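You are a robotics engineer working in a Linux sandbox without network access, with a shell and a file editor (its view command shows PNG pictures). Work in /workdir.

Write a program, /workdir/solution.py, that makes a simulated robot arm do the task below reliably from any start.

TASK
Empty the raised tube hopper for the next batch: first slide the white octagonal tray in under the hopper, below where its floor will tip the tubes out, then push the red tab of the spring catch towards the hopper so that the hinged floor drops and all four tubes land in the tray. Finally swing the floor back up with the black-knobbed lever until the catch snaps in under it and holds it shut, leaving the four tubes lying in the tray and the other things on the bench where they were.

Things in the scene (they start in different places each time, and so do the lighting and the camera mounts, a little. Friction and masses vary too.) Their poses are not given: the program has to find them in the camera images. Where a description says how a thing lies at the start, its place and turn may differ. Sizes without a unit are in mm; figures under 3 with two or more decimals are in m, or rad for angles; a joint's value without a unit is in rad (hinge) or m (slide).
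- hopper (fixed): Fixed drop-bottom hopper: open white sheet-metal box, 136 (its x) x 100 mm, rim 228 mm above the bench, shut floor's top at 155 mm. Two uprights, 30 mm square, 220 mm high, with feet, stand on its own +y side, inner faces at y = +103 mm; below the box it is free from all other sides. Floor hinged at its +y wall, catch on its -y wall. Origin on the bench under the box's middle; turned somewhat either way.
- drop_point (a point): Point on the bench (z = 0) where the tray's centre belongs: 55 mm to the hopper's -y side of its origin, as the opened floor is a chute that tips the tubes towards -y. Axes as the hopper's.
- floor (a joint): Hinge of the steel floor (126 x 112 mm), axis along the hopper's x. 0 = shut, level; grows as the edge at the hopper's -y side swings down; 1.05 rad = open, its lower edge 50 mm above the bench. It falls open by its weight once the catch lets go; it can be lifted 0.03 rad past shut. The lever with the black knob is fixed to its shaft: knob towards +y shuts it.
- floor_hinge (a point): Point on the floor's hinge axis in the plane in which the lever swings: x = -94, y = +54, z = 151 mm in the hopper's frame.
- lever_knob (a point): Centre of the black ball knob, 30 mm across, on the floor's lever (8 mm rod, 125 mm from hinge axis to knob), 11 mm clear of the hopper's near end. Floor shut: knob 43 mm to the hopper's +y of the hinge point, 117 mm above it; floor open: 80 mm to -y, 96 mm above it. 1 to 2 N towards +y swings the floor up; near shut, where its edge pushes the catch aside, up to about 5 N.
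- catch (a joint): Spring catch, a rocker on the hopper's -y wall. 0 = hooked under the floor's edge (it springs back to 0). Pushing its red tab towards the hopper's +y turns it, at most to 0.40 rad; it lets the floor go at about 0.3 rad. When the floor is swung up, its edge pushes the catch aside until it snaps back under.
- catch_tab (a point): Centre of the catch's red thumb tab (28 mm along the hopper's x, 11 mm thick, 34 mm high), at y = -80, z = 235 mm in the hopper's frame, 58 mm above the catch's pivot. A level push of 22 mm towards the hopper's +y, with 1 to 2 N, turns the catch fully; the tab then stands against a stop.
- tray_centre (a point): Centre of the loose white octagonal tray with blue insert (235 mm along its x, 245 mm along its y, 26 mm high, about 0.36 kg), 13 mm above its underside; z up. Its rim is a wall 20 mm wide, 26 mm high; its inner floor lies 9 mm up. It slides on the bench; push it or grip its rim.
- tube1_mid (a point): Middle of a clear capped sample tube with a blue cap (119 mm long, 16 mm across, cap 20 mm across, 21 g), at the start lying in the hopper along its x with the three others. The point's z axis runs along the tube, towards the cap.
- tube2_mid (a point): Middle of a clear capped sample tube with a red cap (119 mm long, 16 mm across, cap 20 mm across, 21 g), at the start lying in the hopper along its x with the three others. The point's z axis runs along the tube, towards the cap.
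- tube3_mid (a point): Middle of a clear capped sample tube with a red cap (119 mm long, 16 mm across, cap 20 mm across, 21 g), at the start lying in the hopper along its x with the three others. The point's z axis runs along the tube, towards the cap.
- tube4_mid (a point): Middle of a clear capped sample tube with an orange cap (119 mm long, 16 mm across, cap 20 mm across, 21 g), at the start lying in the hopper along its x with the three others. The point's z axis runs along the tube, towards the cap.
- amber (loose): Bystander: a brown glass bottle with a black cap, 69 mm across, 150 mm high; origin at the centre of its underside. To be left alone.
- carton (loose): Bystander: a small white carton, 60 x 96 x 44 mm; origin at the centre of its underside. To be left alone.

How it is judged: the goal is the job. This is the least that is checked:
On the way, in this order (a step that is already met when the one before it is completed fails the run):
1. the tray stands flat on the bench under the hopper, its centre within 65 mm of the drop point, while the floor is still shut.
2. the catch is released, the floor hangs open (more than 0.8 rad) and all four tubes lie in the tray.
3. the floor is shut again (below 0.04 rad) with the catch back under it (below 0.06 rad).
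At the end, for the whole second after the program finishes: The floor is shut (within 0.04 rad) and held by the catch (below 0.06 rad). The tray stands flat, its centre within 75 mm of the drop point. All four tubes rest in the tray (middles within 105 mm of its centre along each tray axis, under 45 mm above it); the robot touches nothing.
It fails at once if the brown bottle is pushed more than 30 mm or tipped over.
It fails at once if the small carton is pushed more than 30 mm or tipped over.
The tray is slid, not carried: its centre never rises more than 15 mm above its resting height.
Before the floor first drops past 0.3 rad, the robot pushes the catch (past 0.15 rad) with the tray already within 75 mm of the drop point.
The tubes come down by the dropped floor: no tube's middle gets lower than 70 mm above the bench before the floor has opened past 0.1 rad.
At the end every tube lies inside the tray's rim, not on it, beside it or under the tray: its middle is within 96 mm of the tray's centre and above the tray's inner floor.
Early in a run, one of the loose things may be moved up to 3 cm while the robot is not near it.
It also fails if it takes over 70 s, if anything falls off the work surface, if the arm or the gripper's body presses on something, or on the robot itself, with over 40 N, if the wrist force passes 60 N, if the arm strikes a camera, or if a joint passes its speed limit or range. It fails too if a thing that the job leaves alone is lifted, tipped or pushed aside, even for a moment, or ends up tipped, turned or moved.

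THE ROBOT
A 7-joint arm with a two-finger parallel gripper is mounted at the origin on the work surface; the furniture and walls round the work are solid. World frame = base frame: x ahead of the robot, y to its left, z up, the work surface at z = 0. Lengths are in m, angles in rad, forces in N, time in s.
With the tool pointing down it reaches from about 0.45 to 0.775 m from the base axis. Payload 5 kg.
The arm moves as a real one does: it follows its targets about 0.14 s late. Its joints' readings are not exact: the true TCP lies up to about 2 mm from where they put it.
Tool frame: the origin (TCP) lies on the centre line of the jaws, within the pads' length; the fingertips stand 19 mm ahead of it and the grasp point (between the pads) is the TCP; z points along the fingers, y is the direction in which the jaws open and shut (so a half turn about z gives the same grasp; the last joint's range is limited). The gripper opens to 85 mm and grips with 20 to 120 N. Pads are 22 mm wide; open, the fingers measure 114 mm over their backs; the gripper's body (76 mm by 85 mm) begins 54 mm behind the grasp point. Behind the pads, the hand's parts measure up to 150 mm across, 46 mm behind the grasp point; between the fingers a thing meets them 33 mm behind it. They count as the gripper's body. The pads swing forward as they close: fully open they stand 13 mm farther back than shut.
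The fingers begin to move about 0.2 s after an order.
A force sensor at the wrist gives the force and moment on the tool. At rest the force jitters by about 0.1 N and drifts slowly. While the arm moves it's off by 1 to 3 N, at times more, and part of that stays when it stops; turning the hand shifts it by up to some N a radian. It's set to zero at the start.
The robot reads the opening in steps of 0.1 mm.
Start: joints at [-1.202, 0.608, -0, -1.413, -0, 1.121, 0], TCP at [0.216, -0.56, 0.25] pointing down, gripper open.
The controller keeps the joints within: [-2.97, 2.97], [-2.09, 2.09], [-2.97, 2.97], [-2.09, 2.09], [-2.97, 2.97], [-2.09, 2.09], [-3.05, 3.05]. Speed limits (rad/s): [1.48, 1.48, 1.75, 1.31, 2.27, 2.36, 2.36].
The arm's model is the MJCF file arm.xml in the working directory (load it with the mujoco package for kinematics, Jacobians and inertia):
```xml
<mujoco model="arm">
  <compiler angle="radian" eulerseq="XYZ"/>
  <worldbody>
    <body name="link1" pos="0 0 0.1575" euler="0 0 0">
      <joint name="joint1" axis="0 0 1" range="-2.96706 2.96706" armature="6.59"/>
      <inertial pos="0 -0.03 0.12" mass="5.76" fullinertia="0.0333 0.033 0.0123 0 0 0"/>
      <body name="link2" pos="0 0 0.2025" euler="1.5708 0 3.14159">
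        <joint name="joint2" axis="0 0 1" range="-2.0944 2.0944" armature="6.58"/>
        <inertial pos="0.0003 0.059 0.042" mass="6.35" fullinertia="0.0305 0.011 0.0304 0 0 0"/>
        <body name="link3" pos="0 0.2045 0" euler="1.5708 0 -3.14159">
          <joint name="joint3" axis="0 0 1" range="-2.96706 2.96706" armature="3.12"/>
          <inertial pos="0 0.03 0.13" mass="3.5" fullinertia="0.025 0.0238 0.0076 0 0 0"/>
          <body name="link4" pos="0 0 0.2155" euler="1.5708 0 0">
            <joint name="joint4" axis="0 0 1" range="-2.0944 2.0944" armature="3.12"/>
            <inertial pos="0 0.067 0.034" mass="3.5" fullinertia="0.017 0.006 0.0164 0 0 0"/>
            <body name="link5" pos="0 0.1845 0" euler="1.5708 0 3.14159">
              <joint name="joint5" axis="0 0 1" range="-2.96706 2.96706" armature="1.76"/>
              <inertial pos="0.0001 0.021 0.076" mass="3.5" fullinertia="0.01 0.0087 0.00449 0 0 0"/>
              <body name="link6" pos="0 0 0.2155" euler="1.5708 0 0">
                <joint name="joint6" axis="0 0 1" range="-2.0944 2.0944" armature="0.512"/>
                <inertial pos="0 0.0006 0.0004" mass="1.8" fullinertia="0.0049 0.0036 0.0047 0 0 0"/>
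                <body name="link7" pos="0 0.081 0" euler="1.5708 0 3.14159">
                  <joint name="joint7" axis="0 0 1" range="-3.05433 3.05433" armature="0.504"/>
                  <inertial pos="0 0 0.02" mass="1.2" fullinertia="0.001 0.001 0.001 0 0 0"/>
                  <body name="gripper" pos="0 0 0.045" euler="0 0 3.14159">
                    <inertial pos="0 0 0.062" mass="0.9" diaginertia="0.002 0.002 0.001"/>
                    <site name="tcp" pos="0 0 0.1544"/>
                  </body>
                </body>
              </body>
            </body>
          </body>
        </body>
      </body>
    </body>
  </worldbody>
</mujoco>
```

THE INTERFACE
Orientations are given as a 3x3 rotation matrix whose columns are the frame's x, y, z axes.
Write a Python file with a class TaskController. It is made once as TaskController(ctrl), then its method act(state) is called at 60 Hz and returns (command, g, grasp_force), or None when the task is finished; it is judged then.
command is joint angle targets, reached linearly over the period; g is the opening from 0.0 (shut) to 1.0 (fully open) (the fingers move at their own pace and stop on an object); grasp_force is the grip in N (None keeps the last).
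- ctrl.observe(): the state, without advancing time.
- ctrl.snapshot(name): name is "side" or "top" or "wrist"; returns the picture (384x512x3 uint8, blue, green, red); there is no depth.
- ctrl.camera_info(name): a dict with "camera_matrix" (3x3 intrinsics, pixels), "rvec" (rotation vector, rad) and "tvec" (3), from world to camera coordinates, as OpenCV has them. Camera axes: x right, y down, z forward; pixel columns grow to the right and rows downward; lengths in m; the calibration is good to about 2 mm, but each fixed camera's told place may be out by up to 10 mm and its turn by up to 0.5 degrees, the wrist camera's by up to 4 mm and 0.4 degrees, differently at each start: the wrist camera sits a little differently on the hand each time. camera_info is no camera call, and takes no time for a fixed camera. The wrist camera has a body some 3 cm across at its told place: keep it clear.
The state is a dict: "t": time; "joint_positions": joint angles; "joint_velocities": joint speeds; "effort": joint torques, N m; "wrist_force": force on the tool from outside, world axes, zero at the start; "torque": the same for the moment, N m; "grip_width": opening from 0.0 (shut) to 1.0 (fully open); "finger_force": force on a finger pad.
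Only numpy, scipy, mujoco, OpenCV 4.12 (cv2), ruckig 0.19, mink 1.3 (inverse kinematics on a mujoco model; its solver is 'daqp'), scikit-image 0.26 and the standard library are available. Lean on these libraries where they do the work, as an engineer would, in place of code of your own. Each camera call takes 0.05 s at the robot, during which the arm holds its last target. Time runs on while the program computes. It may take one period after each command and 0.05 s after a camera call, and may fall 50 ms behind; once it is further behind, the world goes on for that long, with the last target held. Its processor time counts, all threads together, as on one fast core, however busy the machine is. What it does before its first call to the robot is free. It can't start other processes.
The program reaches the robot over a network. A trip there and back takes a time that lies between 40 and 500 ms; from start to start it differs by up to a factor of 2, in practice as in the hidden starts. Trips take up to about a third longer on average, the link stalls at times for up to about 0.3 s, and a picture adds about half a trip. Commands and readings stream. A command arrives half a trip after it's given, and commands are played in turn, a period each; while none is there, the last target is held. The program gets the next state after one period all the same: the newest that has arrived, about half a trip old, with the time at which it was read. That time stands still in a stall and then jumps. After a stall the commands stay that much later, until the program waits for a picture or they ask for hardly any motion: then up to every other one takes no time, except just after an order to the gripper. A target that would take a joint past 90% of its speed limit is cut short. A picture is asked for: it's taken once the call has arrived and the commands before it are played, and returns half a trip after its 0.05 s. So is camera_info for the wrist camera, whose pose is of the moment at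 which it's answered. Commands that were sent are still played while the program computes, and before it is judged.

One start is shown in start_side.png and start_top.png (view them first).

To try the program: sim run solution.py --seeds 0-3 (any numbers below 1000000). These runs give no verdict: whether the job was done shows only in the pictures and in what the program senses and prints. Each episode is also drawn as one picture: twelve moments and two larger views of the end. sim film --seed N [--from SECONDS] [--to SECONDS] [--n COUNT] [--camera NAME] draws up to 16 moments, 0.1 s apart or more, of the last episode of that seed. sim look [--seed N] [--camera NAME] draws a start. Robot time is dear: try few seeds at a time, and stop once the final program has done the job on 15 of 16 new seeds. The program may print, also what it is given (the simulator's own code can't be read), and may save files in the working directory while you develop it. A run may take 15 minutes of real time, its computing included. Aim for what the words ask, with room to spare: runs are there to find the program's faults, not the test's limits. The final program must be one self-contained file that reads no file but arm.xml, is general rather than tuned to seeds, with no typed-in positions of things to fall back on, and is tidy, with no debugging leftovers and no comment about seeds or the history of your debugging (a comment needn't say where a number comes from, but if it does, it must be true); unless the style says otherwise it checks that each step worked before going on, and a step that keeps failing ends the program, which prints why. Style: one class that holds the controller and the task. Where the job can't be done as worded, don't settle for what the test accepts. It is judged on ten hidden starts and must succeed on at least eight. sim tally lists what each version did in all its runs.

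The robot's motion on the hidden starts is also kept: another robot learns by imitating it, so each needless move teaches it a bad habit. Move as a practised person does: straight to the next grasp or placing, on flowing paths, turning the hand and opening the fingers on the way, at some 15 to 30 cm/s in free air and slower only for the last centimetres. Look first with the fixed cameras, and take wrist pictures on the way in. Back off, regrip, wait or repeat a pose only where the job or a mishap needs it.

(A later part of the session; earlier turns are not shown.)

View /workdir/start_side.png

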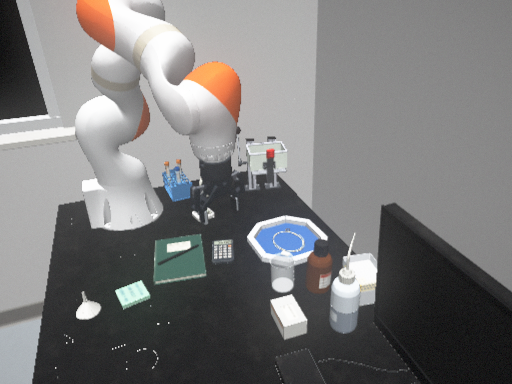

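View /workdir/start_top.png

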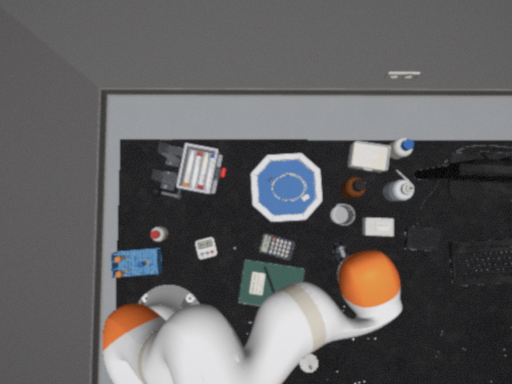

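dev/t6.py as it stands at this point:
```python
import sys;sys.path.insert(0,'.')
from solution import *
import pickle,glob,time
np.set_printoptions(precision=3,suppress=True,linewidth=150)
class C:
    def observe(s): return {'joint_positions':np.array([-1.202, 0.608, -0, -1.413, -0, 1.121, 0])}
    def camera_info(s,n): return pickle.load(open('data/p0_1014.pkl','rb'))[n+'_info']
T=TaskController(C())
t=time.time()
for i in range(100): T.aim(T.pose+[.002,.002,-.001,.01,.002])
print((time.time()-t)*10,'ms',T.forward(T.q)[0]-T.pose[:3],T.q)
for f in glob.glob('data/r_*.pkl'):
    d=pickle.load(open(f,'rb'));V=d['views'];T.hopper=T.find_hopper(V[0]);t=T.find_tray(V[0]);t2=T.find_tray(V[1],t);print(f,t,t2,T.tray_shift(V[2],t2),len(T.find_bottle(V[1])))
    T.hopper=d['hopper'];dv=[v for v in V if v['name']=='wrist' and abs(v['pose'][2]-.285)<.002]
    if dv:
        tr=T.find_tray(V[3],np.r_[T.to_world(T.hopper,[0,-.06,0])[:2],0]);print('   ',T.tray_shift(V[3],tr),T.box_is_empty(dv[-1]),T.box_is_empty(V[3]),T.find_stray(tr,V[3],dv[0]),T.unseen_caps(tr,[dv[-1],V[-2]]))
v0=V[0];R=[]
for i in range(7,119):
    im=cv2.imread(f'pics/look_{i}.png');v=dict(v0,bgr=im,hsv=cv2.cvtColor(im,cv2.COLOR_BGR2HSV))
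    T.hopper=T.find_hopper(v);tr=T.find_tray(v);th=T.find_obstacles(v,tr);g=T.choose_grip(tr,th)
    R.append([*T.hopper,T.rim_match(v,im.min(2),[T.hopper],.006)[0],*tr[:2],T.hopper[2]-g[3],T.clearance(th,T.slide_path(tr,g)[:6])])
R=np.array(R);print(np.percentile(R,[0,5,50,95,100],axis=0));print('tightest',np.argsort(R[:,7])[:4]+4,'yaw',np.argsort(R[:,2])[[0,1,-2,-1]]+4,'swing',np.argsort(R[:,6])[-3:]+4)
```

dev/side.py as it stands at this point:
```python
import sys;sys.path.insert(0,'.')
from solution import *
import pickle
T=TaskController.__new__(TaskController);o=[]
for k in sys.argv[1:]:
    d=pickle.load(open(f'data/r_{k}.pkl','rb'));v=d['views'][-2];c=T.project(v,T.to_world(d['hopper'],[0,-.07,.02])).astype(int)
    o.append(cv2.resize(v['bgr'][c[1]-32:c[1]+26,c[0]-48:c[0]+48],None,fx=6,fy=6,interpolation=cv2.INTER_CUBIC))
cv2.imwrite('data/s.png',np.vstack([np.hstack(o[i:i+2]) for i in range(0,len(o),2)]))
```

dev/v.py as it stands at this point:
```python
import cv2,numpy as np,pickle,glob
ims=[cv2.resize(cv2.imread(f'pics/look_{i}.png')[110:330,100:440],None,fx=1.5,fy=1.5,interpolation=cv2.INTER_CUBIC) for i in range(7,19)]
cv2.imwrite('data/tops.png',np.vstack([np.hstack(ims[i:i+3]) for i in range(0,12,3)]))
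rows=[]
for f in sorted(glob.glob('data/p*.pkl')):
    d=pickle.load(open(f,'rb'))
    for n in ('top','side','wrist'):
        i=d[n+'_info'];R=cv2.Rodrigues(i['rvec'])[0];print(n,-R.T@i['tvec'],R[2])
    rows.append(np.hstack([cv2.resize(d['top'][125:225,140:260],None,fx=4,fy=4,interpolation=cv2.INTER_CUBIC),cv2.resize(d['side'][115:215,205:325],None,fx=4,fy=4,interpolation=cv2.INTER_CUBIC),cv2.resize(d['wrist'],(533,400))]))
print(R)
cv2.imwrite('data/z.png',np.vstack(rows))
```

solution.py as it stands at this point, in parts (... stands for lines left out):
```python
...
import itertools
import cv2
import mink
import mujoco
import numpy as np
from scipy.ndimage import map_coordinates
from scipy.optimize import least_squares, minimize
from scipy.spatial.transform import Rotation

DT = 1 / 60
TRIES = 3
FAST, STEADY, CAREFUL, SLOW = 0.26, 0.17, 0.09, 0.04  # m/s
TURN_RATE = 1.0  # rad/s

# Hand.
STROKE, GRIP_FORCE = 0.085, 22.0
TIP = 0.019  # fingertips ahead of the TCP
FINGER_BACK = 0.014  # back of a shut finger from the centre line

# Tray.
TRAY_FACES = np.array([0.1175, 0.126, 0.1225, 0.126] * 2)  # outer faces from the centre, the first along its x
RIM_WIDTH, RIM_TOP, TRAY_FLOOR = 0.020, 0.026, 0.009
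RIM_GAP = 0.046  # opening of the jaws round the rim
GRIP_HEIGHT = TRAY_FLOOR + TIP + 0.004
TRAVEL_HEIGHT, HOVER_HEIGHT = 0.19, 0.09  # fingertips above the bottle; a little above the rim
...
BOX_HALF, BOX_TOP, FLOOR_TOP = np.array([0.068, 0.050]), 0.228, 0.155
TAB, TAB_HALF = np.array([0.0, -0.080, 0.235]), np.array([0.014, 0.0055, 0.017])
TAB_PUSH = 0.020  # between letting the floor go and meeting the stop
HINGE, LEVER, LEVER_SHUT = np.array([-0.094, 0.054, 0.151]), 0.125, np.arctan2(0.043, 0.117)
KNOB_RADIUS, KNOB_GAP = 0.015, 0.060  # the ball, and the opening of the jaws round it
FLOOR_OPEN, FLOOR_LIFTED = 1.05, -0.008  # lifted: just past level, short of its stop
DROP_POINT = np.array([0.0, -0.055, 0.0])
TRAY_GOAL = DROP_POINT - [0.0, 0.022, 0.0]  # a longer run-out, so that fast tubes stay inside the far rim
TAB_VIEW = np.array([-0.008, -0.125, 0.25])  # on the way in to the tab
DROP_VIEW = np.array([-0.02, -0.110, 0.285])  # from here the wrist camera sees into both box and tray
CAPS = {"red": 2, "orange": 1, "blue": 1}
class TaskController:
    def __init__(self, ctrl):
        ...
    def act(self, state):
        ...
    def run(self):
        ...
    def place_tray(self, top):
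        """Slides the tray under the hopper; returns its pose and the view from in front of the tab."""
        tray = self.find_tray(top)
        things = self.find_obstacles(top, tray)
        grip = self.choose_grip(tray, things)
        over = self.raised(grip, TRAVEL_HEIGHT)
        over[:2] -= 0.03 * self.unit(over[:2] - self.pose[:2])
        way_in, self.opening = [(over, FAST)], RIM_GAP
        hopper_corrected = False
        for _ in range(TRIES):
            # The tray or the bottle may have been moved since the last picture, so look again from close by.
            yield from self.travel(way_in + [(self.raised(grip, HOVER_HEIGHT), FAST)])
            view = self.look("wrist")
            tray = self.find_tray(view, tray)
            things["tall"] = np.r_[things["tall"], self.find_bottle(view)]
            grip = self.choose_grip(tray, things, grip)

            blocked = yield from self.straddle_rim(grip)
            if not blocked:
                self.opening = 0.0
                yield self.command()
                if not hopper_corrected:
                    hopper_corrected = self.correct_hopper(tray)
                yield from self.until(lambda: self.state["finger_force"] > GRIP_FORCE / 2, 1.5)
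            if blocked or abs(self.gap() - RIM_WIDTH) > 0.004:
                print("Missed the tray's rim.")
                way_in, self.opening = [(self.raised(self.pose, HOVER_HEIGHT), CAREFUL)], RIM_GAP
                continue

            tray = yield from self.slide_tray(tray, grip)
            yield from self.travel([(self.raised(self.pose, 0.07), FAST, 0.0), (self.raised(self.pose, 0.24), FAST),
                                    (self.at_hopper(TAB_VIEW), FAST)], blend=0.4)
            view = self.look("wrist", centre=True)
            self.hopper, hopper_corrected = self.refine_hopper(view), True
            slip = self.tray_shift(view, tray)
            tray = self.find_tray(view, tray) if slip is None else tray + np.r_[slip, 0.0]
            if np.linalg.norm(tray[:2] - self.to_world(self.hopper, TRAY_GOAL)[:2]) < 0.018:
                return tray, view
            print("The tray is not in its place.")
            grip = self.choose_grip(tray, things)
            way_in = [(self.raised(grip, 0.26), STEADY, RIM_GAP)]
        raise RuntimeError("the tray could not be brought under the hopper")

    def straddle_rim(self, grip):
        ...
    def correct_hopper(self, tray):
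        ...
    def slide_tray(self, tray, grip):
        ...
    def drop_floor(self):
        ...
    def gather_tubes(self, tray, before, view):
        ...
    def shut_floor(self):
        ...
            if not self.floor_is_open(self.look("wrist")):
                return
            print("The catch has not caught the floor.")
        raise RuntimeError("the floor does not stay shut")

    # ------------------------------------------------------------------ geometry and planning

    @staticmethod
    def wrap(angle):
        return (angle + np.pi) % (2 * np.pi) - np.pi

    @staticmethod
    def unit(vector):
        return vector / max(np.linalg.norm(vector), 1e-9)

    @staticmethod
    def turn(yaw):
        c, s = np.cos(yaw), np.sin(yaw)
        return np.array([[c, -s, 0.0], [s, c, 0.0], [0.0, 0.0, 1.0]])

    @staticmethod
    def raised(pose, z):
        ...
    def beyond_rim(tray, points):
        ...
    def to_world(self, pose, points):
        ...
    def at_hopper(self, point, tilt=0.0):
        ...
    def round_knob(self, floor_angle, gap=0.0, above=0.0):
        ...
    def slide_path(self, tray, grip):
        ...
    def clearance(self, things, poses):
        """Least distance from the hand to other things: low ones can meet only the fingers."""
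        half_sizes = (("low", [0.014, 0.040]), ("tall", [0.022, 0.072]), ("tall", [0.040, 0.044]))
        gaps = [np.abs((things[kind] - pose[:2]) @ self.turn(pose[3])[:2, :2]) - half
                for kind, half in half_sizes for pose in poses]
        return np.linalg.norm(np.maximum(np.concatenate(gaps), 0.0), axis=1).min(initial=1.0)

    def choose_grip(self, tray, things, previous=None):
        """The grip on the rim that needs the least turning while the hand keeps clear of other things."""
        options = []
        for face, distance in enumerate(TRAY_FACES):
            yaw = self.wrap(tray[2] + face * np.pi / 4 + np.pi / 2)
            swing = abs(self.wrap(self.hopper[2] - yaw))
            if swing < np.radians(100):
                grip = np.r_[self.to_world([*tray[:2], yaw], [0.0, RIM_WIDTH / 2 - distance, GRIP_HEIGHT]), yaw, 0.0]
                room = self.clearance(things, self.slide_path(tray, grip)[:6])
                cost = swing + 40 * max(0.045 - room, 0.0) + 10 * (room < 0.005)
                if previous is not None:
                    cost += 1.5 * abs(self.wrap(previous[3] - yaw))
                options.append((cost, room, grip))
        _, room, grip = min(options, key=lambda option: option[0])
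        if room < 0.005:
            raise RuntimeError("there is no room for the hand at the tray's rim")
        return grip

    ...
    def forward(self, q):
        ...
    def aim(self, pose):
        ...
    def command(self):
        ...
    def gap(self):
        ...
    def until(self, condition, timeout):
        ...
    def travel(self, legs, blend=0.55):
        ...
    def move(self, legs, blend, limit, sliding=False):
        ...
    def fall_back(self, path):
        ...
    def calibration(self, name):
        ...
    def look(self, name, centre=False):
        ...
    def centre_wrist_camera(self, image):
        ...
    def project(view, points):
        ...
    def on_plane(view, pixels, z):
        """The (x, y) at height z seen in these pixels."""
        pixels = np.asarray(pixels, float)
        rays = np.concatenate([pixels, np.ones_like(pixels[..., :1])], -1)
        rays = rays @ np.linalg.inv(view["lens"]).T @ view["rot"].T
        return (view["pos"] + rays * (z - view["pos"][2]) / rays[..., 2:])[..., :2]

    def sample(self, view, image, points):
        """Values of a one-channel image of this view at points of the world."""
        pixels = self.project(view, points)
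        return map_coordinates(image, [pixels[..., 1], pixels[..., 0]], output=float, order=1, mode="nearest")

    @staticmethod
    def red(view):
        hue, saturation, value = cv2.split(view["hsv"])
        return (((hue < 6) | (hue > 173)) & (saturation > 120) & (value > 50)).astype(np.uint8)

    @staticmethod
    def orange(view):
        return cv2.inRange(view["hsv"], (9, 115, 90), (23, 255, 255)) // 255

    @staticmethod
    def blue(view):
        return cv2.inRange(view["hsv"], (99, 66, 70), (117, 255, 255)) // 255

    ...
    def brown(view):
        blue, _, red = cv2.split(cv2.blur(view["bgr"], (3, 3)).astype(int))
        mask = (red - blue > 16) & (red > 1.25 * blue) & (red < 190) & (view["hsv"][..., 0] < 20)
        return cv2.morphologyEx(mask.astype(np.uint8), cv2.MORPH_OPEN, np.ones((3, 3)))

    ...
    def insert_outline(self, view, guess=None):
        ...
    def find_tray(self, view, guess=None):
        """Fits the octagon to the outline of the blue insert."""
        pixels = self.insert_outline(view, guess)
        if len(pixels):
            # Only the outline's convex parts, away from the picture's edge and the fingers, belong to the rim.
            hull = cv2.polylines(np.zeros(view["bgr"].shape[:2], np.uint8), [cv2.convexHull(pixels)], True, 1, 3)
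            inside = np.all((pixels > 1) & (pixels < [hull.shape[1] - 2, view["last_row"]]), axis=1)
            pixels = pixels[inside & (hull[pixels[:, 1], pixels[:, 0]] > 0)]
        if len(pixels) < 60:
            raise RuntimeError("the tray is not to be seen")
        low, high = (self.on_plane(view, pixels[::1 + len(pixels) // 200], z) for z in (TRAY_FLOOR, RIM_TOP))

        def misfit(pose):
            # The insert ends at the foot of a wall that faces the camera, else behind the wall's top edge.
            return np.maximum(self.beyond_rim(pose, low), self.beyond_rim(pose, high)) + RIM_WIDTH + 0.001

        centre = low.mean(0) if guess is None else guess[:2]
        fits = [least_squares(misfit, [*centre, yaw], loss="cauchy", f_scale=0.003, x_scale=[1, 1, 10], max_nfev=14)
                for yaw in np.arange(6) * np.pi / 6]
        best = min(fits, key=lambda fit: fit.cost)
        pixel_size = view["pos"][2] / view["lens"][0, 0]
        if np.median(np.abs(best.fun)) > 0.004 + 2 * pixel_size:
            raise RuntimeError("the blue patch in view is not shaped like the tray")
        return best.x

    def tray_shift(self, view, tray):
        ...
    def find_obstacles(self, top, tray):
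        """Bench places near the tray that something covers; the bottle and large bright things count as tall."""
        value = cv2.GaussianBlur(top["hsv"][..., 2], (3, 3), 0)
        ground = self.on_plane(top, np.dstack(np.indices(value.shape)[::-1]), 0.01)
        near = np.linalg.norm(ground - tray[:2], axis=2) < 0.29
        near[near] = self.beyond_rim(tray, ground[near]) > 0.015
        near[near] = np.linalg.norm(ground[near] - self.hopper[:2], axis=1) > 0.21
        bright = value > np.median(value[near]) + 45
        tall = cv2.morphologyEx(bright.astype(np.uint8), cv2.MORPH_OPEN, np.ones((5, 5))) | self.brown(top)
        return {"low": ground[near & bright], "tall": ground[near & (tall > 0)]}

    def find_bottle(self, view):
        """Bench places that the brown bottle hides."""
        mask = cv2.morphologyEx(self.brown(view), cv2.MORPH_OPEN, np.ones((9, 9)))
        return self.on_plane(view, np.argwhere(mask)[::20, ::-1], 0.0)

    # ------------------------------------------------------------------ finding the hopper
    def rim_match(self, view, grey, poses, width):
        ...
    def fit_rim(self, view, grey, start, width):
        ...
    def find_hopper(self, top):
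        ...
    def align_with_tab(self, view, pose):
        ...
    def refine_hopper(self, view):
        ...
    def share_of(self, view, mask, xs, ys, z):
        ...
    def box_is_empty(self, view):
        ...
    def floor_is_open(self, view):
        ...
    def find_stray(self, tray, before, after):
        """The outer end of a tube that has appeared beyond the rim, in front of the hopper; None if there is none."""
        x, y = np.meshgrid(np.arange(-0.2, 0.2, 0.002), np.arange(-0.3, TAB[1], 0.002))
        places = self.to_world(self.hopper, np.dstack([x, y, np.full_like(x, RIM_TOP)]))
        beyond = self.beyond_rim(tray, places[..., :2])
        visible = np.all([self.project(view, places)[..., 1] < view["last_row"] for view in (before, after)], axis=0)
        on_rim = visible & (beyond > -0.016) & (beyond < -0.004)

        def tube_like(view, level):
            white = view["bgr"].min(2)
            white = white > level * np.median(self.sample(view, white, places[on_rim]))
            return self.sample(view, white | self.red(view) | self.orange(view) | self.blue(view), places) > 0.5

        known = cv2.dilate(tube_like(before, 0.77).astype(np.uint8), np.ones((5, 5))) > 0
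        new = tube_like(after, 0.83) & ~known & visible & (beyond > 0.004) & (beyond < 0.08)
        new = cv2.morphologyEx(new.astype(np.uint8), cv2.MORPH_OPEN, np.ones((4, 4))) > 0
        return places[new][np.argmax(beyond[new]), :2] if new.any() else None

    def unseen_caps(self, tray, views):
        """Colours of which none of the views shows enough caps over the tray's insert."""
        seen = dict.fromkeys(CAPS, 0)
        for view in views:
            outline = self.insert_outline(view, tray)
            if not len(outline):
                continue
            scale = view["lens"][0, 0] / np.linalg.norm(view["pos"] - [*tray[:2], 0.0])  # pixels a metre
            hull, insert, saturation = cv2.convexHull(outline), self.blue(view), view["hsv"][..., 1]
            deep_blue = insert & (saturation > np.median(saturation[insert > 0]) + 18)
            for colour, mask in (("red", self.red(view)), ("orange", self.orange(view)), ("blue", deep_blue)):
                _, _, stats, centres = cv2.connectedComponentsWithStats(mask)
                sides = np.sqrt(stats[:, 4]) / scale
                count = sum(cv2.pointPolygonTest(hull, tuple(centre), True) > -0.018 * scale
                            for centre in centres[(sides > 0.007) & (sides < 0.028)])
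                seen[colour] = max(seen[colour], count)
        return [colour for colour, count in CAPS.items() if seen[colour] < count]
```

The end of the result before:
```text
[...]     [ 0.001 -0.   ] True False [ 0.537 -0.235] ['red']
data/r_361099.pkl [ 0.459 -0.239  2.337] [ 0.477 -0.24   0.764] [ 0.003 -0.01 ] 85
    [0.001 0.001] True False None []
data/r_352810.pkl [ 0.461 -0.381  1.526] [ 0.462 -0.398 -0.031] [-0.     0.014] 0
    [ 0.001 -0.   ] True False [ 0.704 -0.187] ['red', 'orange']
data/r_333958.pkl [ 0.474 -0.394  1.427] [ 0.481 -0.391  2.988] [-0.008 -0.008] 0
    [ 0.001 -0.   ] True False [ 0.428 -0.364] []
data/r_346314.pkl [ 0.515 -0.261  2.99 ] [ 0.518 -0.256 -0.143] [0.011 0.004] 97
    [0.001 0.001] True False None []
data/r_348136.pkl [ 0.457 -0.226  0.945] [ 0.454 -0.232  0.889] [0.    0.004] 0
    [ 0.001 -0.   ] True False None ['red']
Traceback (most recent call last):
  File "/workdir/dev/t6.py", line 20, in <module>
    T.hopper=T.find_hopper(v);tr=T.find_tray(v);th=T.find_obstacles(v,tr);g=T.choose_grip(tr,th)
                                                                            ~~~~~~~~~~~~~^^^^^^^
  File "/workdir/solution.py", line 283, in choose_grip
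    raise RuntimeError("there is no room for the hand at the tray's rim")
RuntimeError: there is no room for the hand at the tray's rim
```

```bash
cd /workdir; cat > dev/t7.py <<'E'
exec(open('dev/t6.py').read().split('t=time.time()')[0])
v0=pickle.load(open('data/r_352810.pkl','rb'))['views'][0];out=[];R=[]
for i in range(7,119):
    im=cv2.imread(f'pics/look_{i}.png');v=dict(v0,bgr=im.copy(),hsv=cv2.cvtColor(im,cv2.COLOR_BGR2HSV))
    T.hopper=T.find_hopper(v);tr=T.find_tray(v);th=T.find_obstacles(v,tr)
    try:g=T.choose_grip(tr,th);c=T.clearance(th,T.slide_path(tr,g)[:6])
    except RuntimeError:g=None;c=0
    R.append([*T.hopper,T.rim_match(v,im.min(2),[T.hopper],.006)[0],*tr[:2],0 if g is None else T.hopper[2]-g[3],c])
    for k,col in(('low',(0,255,255)),('tall',(255,0,255))):
        uv=T.project(v,np.c_[th[k],0*th[k][:,0]+.01]).round().astype(int);im[uv[:,1],uv[:,0]]=col
    if g is not None:cv2.polylines(im,[T.project(v,T.to_world(g[[0,1,3]],[[.022,.072,0],[.022,-.072,0],[-.022,-.072,0],[-.022,.072,0]])).round().astype(np.int32)],True,(0,255,0))
    out.append(cv2.resize(im[105:275,135:405],None,fx=1.5,fy=1.5))
R=np.array(R);print(np.percentile(R,[0,5,50,95,100],axis=0));o=np.argsort(R[:,7])[:12];print('tightest seeds',o+4,R[o,7],'yaw',np.argsort(R[:,2])[[0,1,-2,-1]]+4,'swing',np.argsort(R[:,6])[-3:]+4)
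S=[]
for k in (356535,352810,348136,346314):
    d=pickle.load(open(f'data/r_{k}.pkl','rb'));v=d['views'][-2];c=T.project(v,T.to_world(d['hopper'],[0,-.07,.02])).astype(int);sl=np.s_[c[1]-28:c[1]+23,c[0]-40:c[0]+41]
    im=v['bgr'].copy();im[T.red(v)>0]=(0,255,0);S.append(cv2.resize(im[sl],None,fx=5,fy=5,interpolation=0));print(cv2.connectedComponentsWithStats(T.red(v)[sl])[2][1:,4])
cv2.imwrite('data/z.png',np.vstack([np.hstack([out[j] for j in o[i:i+4]]) for i in (0,4,8)]+[np.hstack(S)]))
E
python dev/t7.py
```

View /workdir/data/z.png

```text
[[ 0.486 -0.145 -0.537  0.369  0.416 -0.448 -0.601  0.   ]
 [ 0.499 -0.113 -0.331  0.404  0.434 -0.4   -0.303  0.023]
 [ 0.544 -0.011  0.083  0.554  0.469 -0.268  0.223  0.056]
 [ 0.589  0.03   0.357  0.702  0.515 -0.196  1.152  0.099]
 [ 0.603  0.046  0.437  0.759  0.534 -0.169  1.503  0.12 ]]
tightest seeds [ 82  77  87  64  62  56  65 111 113  22  37  33] [0.    0.01  0.016 0.019 0.02  0.021 0.025 0.026 0.028 0.028 0.029 0.03 ] yaw [40 87  9 43] swing [ 85  35 114]
[ 2 10]
[ 1 12]
[2]
[ 7 12]
```

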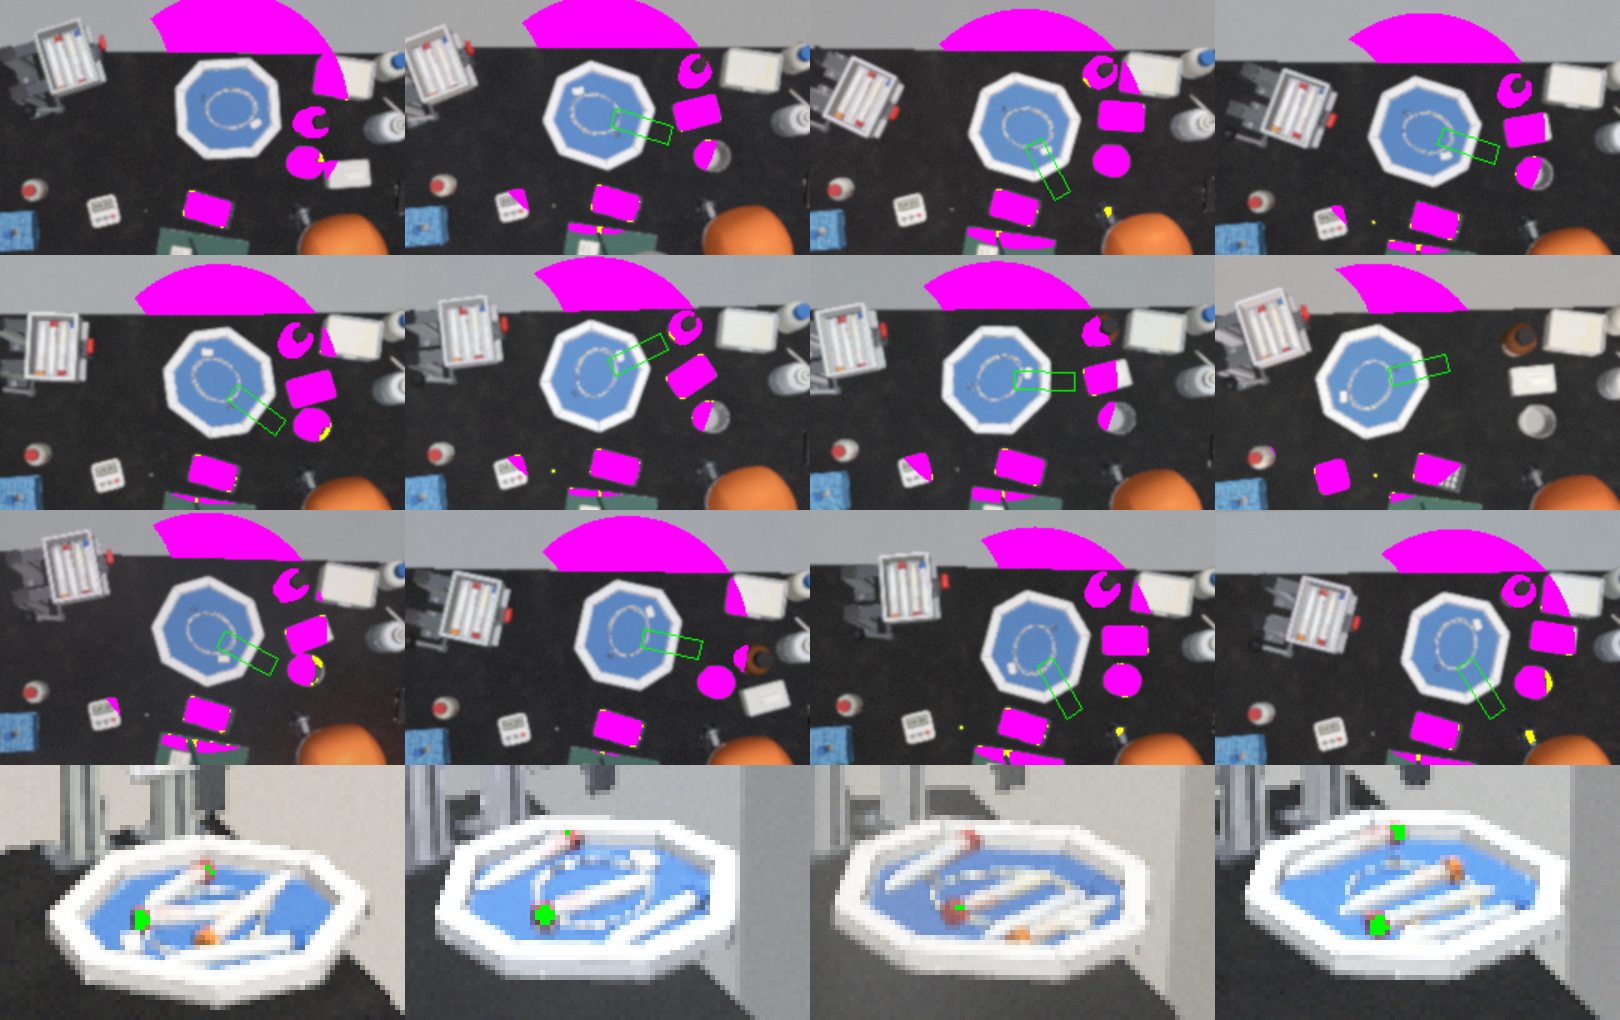

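```bash
cd /workdir; python - <<'E'
s=open('solution.py').read()
def sub(a,b):
    global s
    assert a in s,a
    s=s.replace(a,b)
def rep(a,b,new):
    global s
    i=s.index(a);j=s.index(b,i);s=s[:i]+new+s[j:]
sub('np.radians(100)','np.radians(130)')
sub('things["tall"] = np.r_[things["tall"], self.find_bottle(view)]','things["bottle"] = np.r_[things["bottle"], self.find_bottle(view)]')
rep('        """Least distance from the hand','        return np.linalg.norm(np.maximum(np.conc','''        """Least distance, seen from above, between the hand's parts and the things tall enough to meet them."""
        gaps = [np.abs((things[kind] - pose[:2]) @ self.turn(pose[3])[:2, :2] - [offset, 0.0]) - half
                for kind, offset, half in HAND_PARTS for pose in poses]
''')
sub('''centre line

# Tray.''','''centre line
HAND_PARTS = (  # what the part can meet, its offset along the tool's x, its half sizes along x and y
    ("low", 0.0, [0.014, 0.040]),  # fingers
    ("tall", 0.0, [0.022, 0.072]),  # knuckles
    ("tall", 0.0, [0.040, 0.044]),  # body
    ("bottle", 0.0, [0.040, 0.082]),  # the whole hand, with room to spare
    ("bottle", 0.082, [0.016, 0.016]),  # camera
)

# Tray.''')
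rep('        """Bench places near the tray that','    def find_bottle','''        """Bench places near the tray that something covers; large bright things count as tall."""
        value = cv2.GaussianBlur(top["hsv"][..., 2], (3, 3), 0)
        ground = self.on_plane(top, np.dstack(np.indices(value.shape)[::-1]), 0.01)
        near = np.linalg.norm(ground - tray[:2], axis=2) < 0.29
        near[near] = self.beyond_rim(tray, ground[near]) > 0.015
        near[near] = np.linalg.norm(ground[near] - self.hopper[:2], axis=1) > 0.21
        bright = value > np.median(value[near]) + 45
        bench = cv2.convexHull(cv2.findNonZero((near & ~bright).astype(np.uint8)))
        bench = cv2.erode(cv2.fillConvexPoly(np.zeros_like(value), bench, 1), np.ones((5, 5))) > 0
        tall = cv2.morphologyEx(bright.astype(np.uint8), cv2.MORPH_OPEN, np.ones((5, 5))) > 0
        return {"low": ground[near & bench & bright], "tall": ground[near & bench & tall],
                "bottle": ground[near & (self.brown(top) > 0)]}

''')
sub('''    def red(view):
        hue, saturation, value = cv2.split(view["hsv"])
        return (((hue < 6) | (hue > 173)) & (saturation > 120)''','''    def red(view, palest=120):
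        hue, saturation, value = cv2.split(view["hsv"])
        return (((hue < 6) | (hue > 170)) & (saturation > palest)''')
sub('''    def orange(view):
        return cv2.inRange(view["hsv"], (9, 115, 90)''','''    def orange(view, palest=115):
        return cv2.inRange(view["hsv"], (9, palest, 90)''')
sub('(("red", self.red(view)), ("orange", self.orange(view)), ("blue"','(("red", self.red(view, 60)), ("orange", self.orange(view, 90)), ("blue"')
sub('''visible = np.all([self.project(view, places)[..., 1] < view["last_row"] for view in (before, after)], axis=0)''','''visible = self.in_sight(before, self.project(before, places)) & self.in_sight(after, self.project(after, places))''')
sub('''            inside = np.all((pixels > 1) & (pixels < [hull.shape[1] - 2, view["last_row"]]), axis=1)
            pixels = pixels[inside & ''','''            pixels = pixels[self.in_sight(view, pixels) & ''')
sub('''    def sample(self''','''    @staticmethod
    def in_sight(view, pixels):
        """Which pixels lie inside the picture and clear of the fingers."""
        return np.all((pixels > 1) & (pixels < [view["bgr"].shape[1] - 2, view["last_row"]]), axis=-1)

    def sample(self''')
open('solution.py','w').write(s)
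E
sed -i "s/('tall',(255,0,255)))/('tall',(255,0,255)),('bottle',(0,0,255)))/; s/T.red(v)/T.red(v,60)/g" dev/t7.py; python dev/t7.py; python dev/t6.py | head -15; awk 'length>120' solution.py
```

View /workdir/data/z.png

```text
[[ 0.486 -0.145 -0.537  0.369  0.416 -0.448 -1.722  0.019]
 [ 0.499 -0.113 -0.331  0.404  0.434 -0.4   -1.029  0.03 ]
 [ 0.544 -0.011  0.083  0.554  0.469 -0.268  0.109  0.071]
 [ 0.589  0.03   0.357  0.702  0.515 -0.196  0.813  0.16 ]
 [ 0.603  0.046  0.437  0.759  0.534 -0.169  1.16   0.198]]
tightest seeds [ 64  62  42  29  22  85  33  31  52  70  68 107] [0.019 0.02  0.027 0.028 0.028 0.03  0.03  0.031 0.032 0.033 0.034 0.037] yaw [40 87  9 43] swing [24 66 61]
[ 8 12  1]
[ 8 15]
[ 9 17]
[ 8 15]
0.25612831115722656 ms [ 0. -0. -0.] [-0.796  0.703 -0.    -1.56   0.197  1.    -0.711]
data/r_342688.pkl [ 0.458 -0.395  2.863] [ 0.468 -0.407  2.886] [-0.001 -0.008] 0
    [ 0.001 -0.001] True False None []
data/r_356535.pkl [ 0.448 -0.208  1.958] [ 0.457 -0.215  0.416] [-0.005  0.004] 0
    [ 0.001 -0.   ] True False None []
data/r_361099.pkl [ 0.459 -0.239  2.337] [ 0.477 -0.24   0.764] [ 0.003 -0.01 ] 85
    [0.001 0.001] True False None []
data/r_352810.pkl [ 0.461 -0.381  1.526] [ 0.462 -0.398 -0.031] [-0.     0.014] 0
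    [ 0.001 -0.   ] True False [ 0.704 -0.187] ['orange']
data/r_333958.pkl [ 0.474 -0.394  1.427] [ 0.481 -0.391  2.988] [-0.008 -0.008] 0
    [ 0.001 -0.   ] True False None []
data/r_346314.pkl [ 0.515 -0.261  2.99 ] [ 0.518 -0.256 -0.143] [0.011 0.004] 97
    [0.001 0.001] True False None []
data/r_348136.pkl [ 0.457 -0.226  0.945] [ 0.454 -0.232  0.889] [0.    0.004] 0
    [ 0.001 -0.   ] True False None []
        yield from self.move([(pose, STEADY) for pose in self.slide_path(tray, grip)], blend=0.5, limit=35, sliding=True)
        visible = self.in_sight(before, self.project(before, places)) & self.in_sight(after, self.project(after, places))
```

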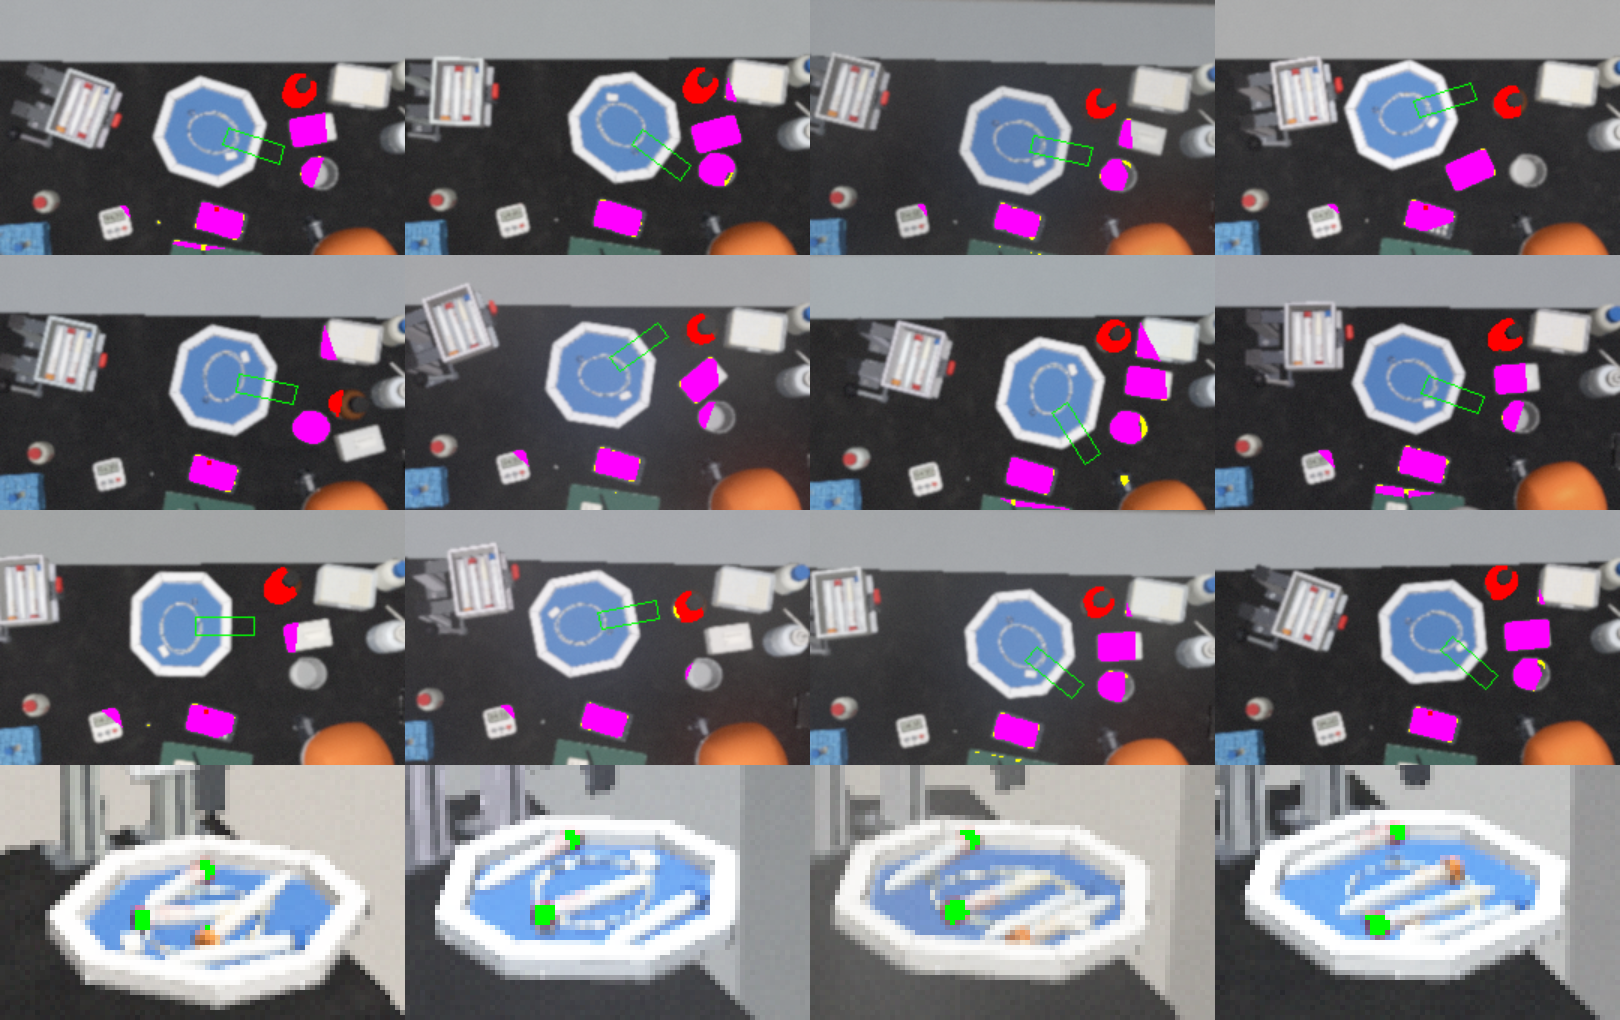

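```bash
cd /workdir; python - <<'E'
s=open('solution.py').read()
def sub(a,b):
    global s
    assert a in s,a
    s=s.replace(a,b)
sub('''        tall = cv2.morphologyEx(bright.astype(np.uint8), cv2.MORPH_OPEN, np.ones((5, 5))) > 0
''','''        tall = (top["hsv"][..., 2] > bench_value + 75).astype(np.uint8)
        tall = cv2.dilate(cv2.morphologyEx(tall, cv2.MORPH_OPEN, np.ones((7, 7))), np.ones((3, 3))) > 0
''')
sub('''        bright = value > np.median(value[near]) + 45
''','''        bench_value = np.median(value[near])
        bright = value > bench_value + 45
''')
sub('''        return cv2.morphologyEx(mask.astype(np.uint8), cv2.MORPH_OPEN, np.ones((3, 3)))
''','''        mask = cv2.morphologyEx(mask.astype(np.uint8), cv2.MORPH_OPEN, np.ones((3, 3)))
        _, labels, stats, _ = cv2.connectedComponentsWithStats(mask)
        return mask & (stats[:, 4] > 40)[labels]
''')
sub('''                cost = swing + 40 * max(0.045 - room, 0.0) + 10 * (room < 0.005)
''','''                stretch = max(np.linalg.norm(grip[:2]) - EASY_REACH, 0.0)
                cost = swing + 30 * stretch + 40 * max(0.045 - room, 0.0) + 10 * (room < 0.005)
''')
sub('TURN_RATE = 1.0  # rad/s\n','TURN_RATE = 1.0  # rad/s\nEASY_REACH = 0.69  # from the base axis\n')
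sub('''        yield from self.move([(pose, STEADY) for pose in self.slide_path(tray, grip)], blend=0.5, limit=35, sliding=True)
''','''        legs = [(pose, STEADY) for pose in self.slide_path(tray, grip)]
        yield from self.move(legs, blend=0.5, limit=35, sliding=True)
''')
sub('''self.in_sight(before, self.project(before, places)) & self.in_sight(after, self.project(after, places))''','''np.all([self.in_sight(view, self.project(view, places)) for view in (before, after)], axis=0)''')
open('solution.py','w').write(s)
E
python dev/t7.py; cp data/z.png data/y.png; cat solution.py dev/hook.py > dev/dbg.py; sim run dev/dbg.py --seeds 82,62,40,43 | tee data/out.txt; python dev/sum.py $(awk '$1=="log"{print $2}' data/out.txt)
```

View /workdir/data/y.png

View /workdir/data/z.png

```text
[[ 0.486 -0.145 -0.537  0.369  0.416 -0.448 -1.222  0.018]
 [ 0.499 -0.113 -0.331  0.404  0.434 -0.4   -0.578  0.028]
 [ 0.544 -0.011  0.083  0.554  0.469 -0.268  0.143  0.072]
 [ 0.589  0.03   0.357  0.702  0.515 -0.196  1.152  0.174]
 [ 0.603  0.046  0.437  0.759  0.534 -0.169  1.807  0.211]]
tightest seeds [64 87 62 22 42 29 33 46 31 85 52 70] [0.018 0.019 0.02  0.026 0.027 0.028 0.028 0.029 0.029 0.03  0.032 0.033] yaw [40 87  9 43] swing [ 35 114  82]
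[ 8 12  1]
[ 8 15]
[ 9 17]
[ 8 15]
seed 82: ran (16.29 s, 0.36 s of it while the program computed)
  peaks (forces smoothed over 0.04 s; joint_speed as a share of its limit): {'wrist_N': 6.97, 'joint_speed': 0.39}
  printed:
    Done: all four tubes are in the tray and the floor is latched.
    log 346875
seed 62: ran (17.73 s, 0.35 s of it while the program computed)
  peaks (forces smoothed over 0.04 s; joint_speed as a share of its limit): {'wrist_N': 5.53, 'joint_speed': 0.47}
  printed:
    Done: all four tubes are in the tray and the floor is latched.
    log 352447
seed 40: ran (12.01 s, 0.32 s of it while the program computed)
  peaks (forces smoothed over 0.04 s; joint_speed as a share of its limit): {'wrist_N': 5.74, 'joint_speed': 0.5}
  printed:
    Stopped: the next pose is out of the arm's reach.
    log 329800
seed 43: ran (15.97 s, 0.3 s of it while the program computed)
  peaks (forces smoothed over 0.04 s; joint_speed as a share of its limit): {'wrist_N': 6.23, 'joint_speed': 0.44}
  printed:
    Done: all four tubes are in the tray and the floor is latched.
    log 362606
seed 40 drawn, picture: /workdir/pics/film_26_40.png
seed 43 drawn, picture: /workdir/pics/film_26_43.png
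seed 62 drawn, picture: /workdir/pics/film_26_62.png
seed 82 drawn, picture: /workdir/pics/film_26_82.png
4 run
Traceback (most recent call last):
  File "/workdir/dev/sum.py", line 13, in <module>
    P=np.array([(T.forward(s['joint_positions'])[0]-o)@R*1e3 for x,s in d['tr']]);F=np.array([s['wrist_force']@R for x,s in d['tr']]);C=np.array([(x[:3]-o)@R*1e3 for x,s in d['tr']]);ff=np.array([s['finger_force'] for x,s in d['tr']])
                 ~~~~~~~~~^^^^^^^^^^^^^^^^^^^^^^
  File "/workdir/solution.py", line 298, in forward
    self.arm.update(np.asarray(q))
    ^^^^^^^^
AttributeError: 'TaskController' object has no attribute 'arm'. Did you mean: 'aim'?
```

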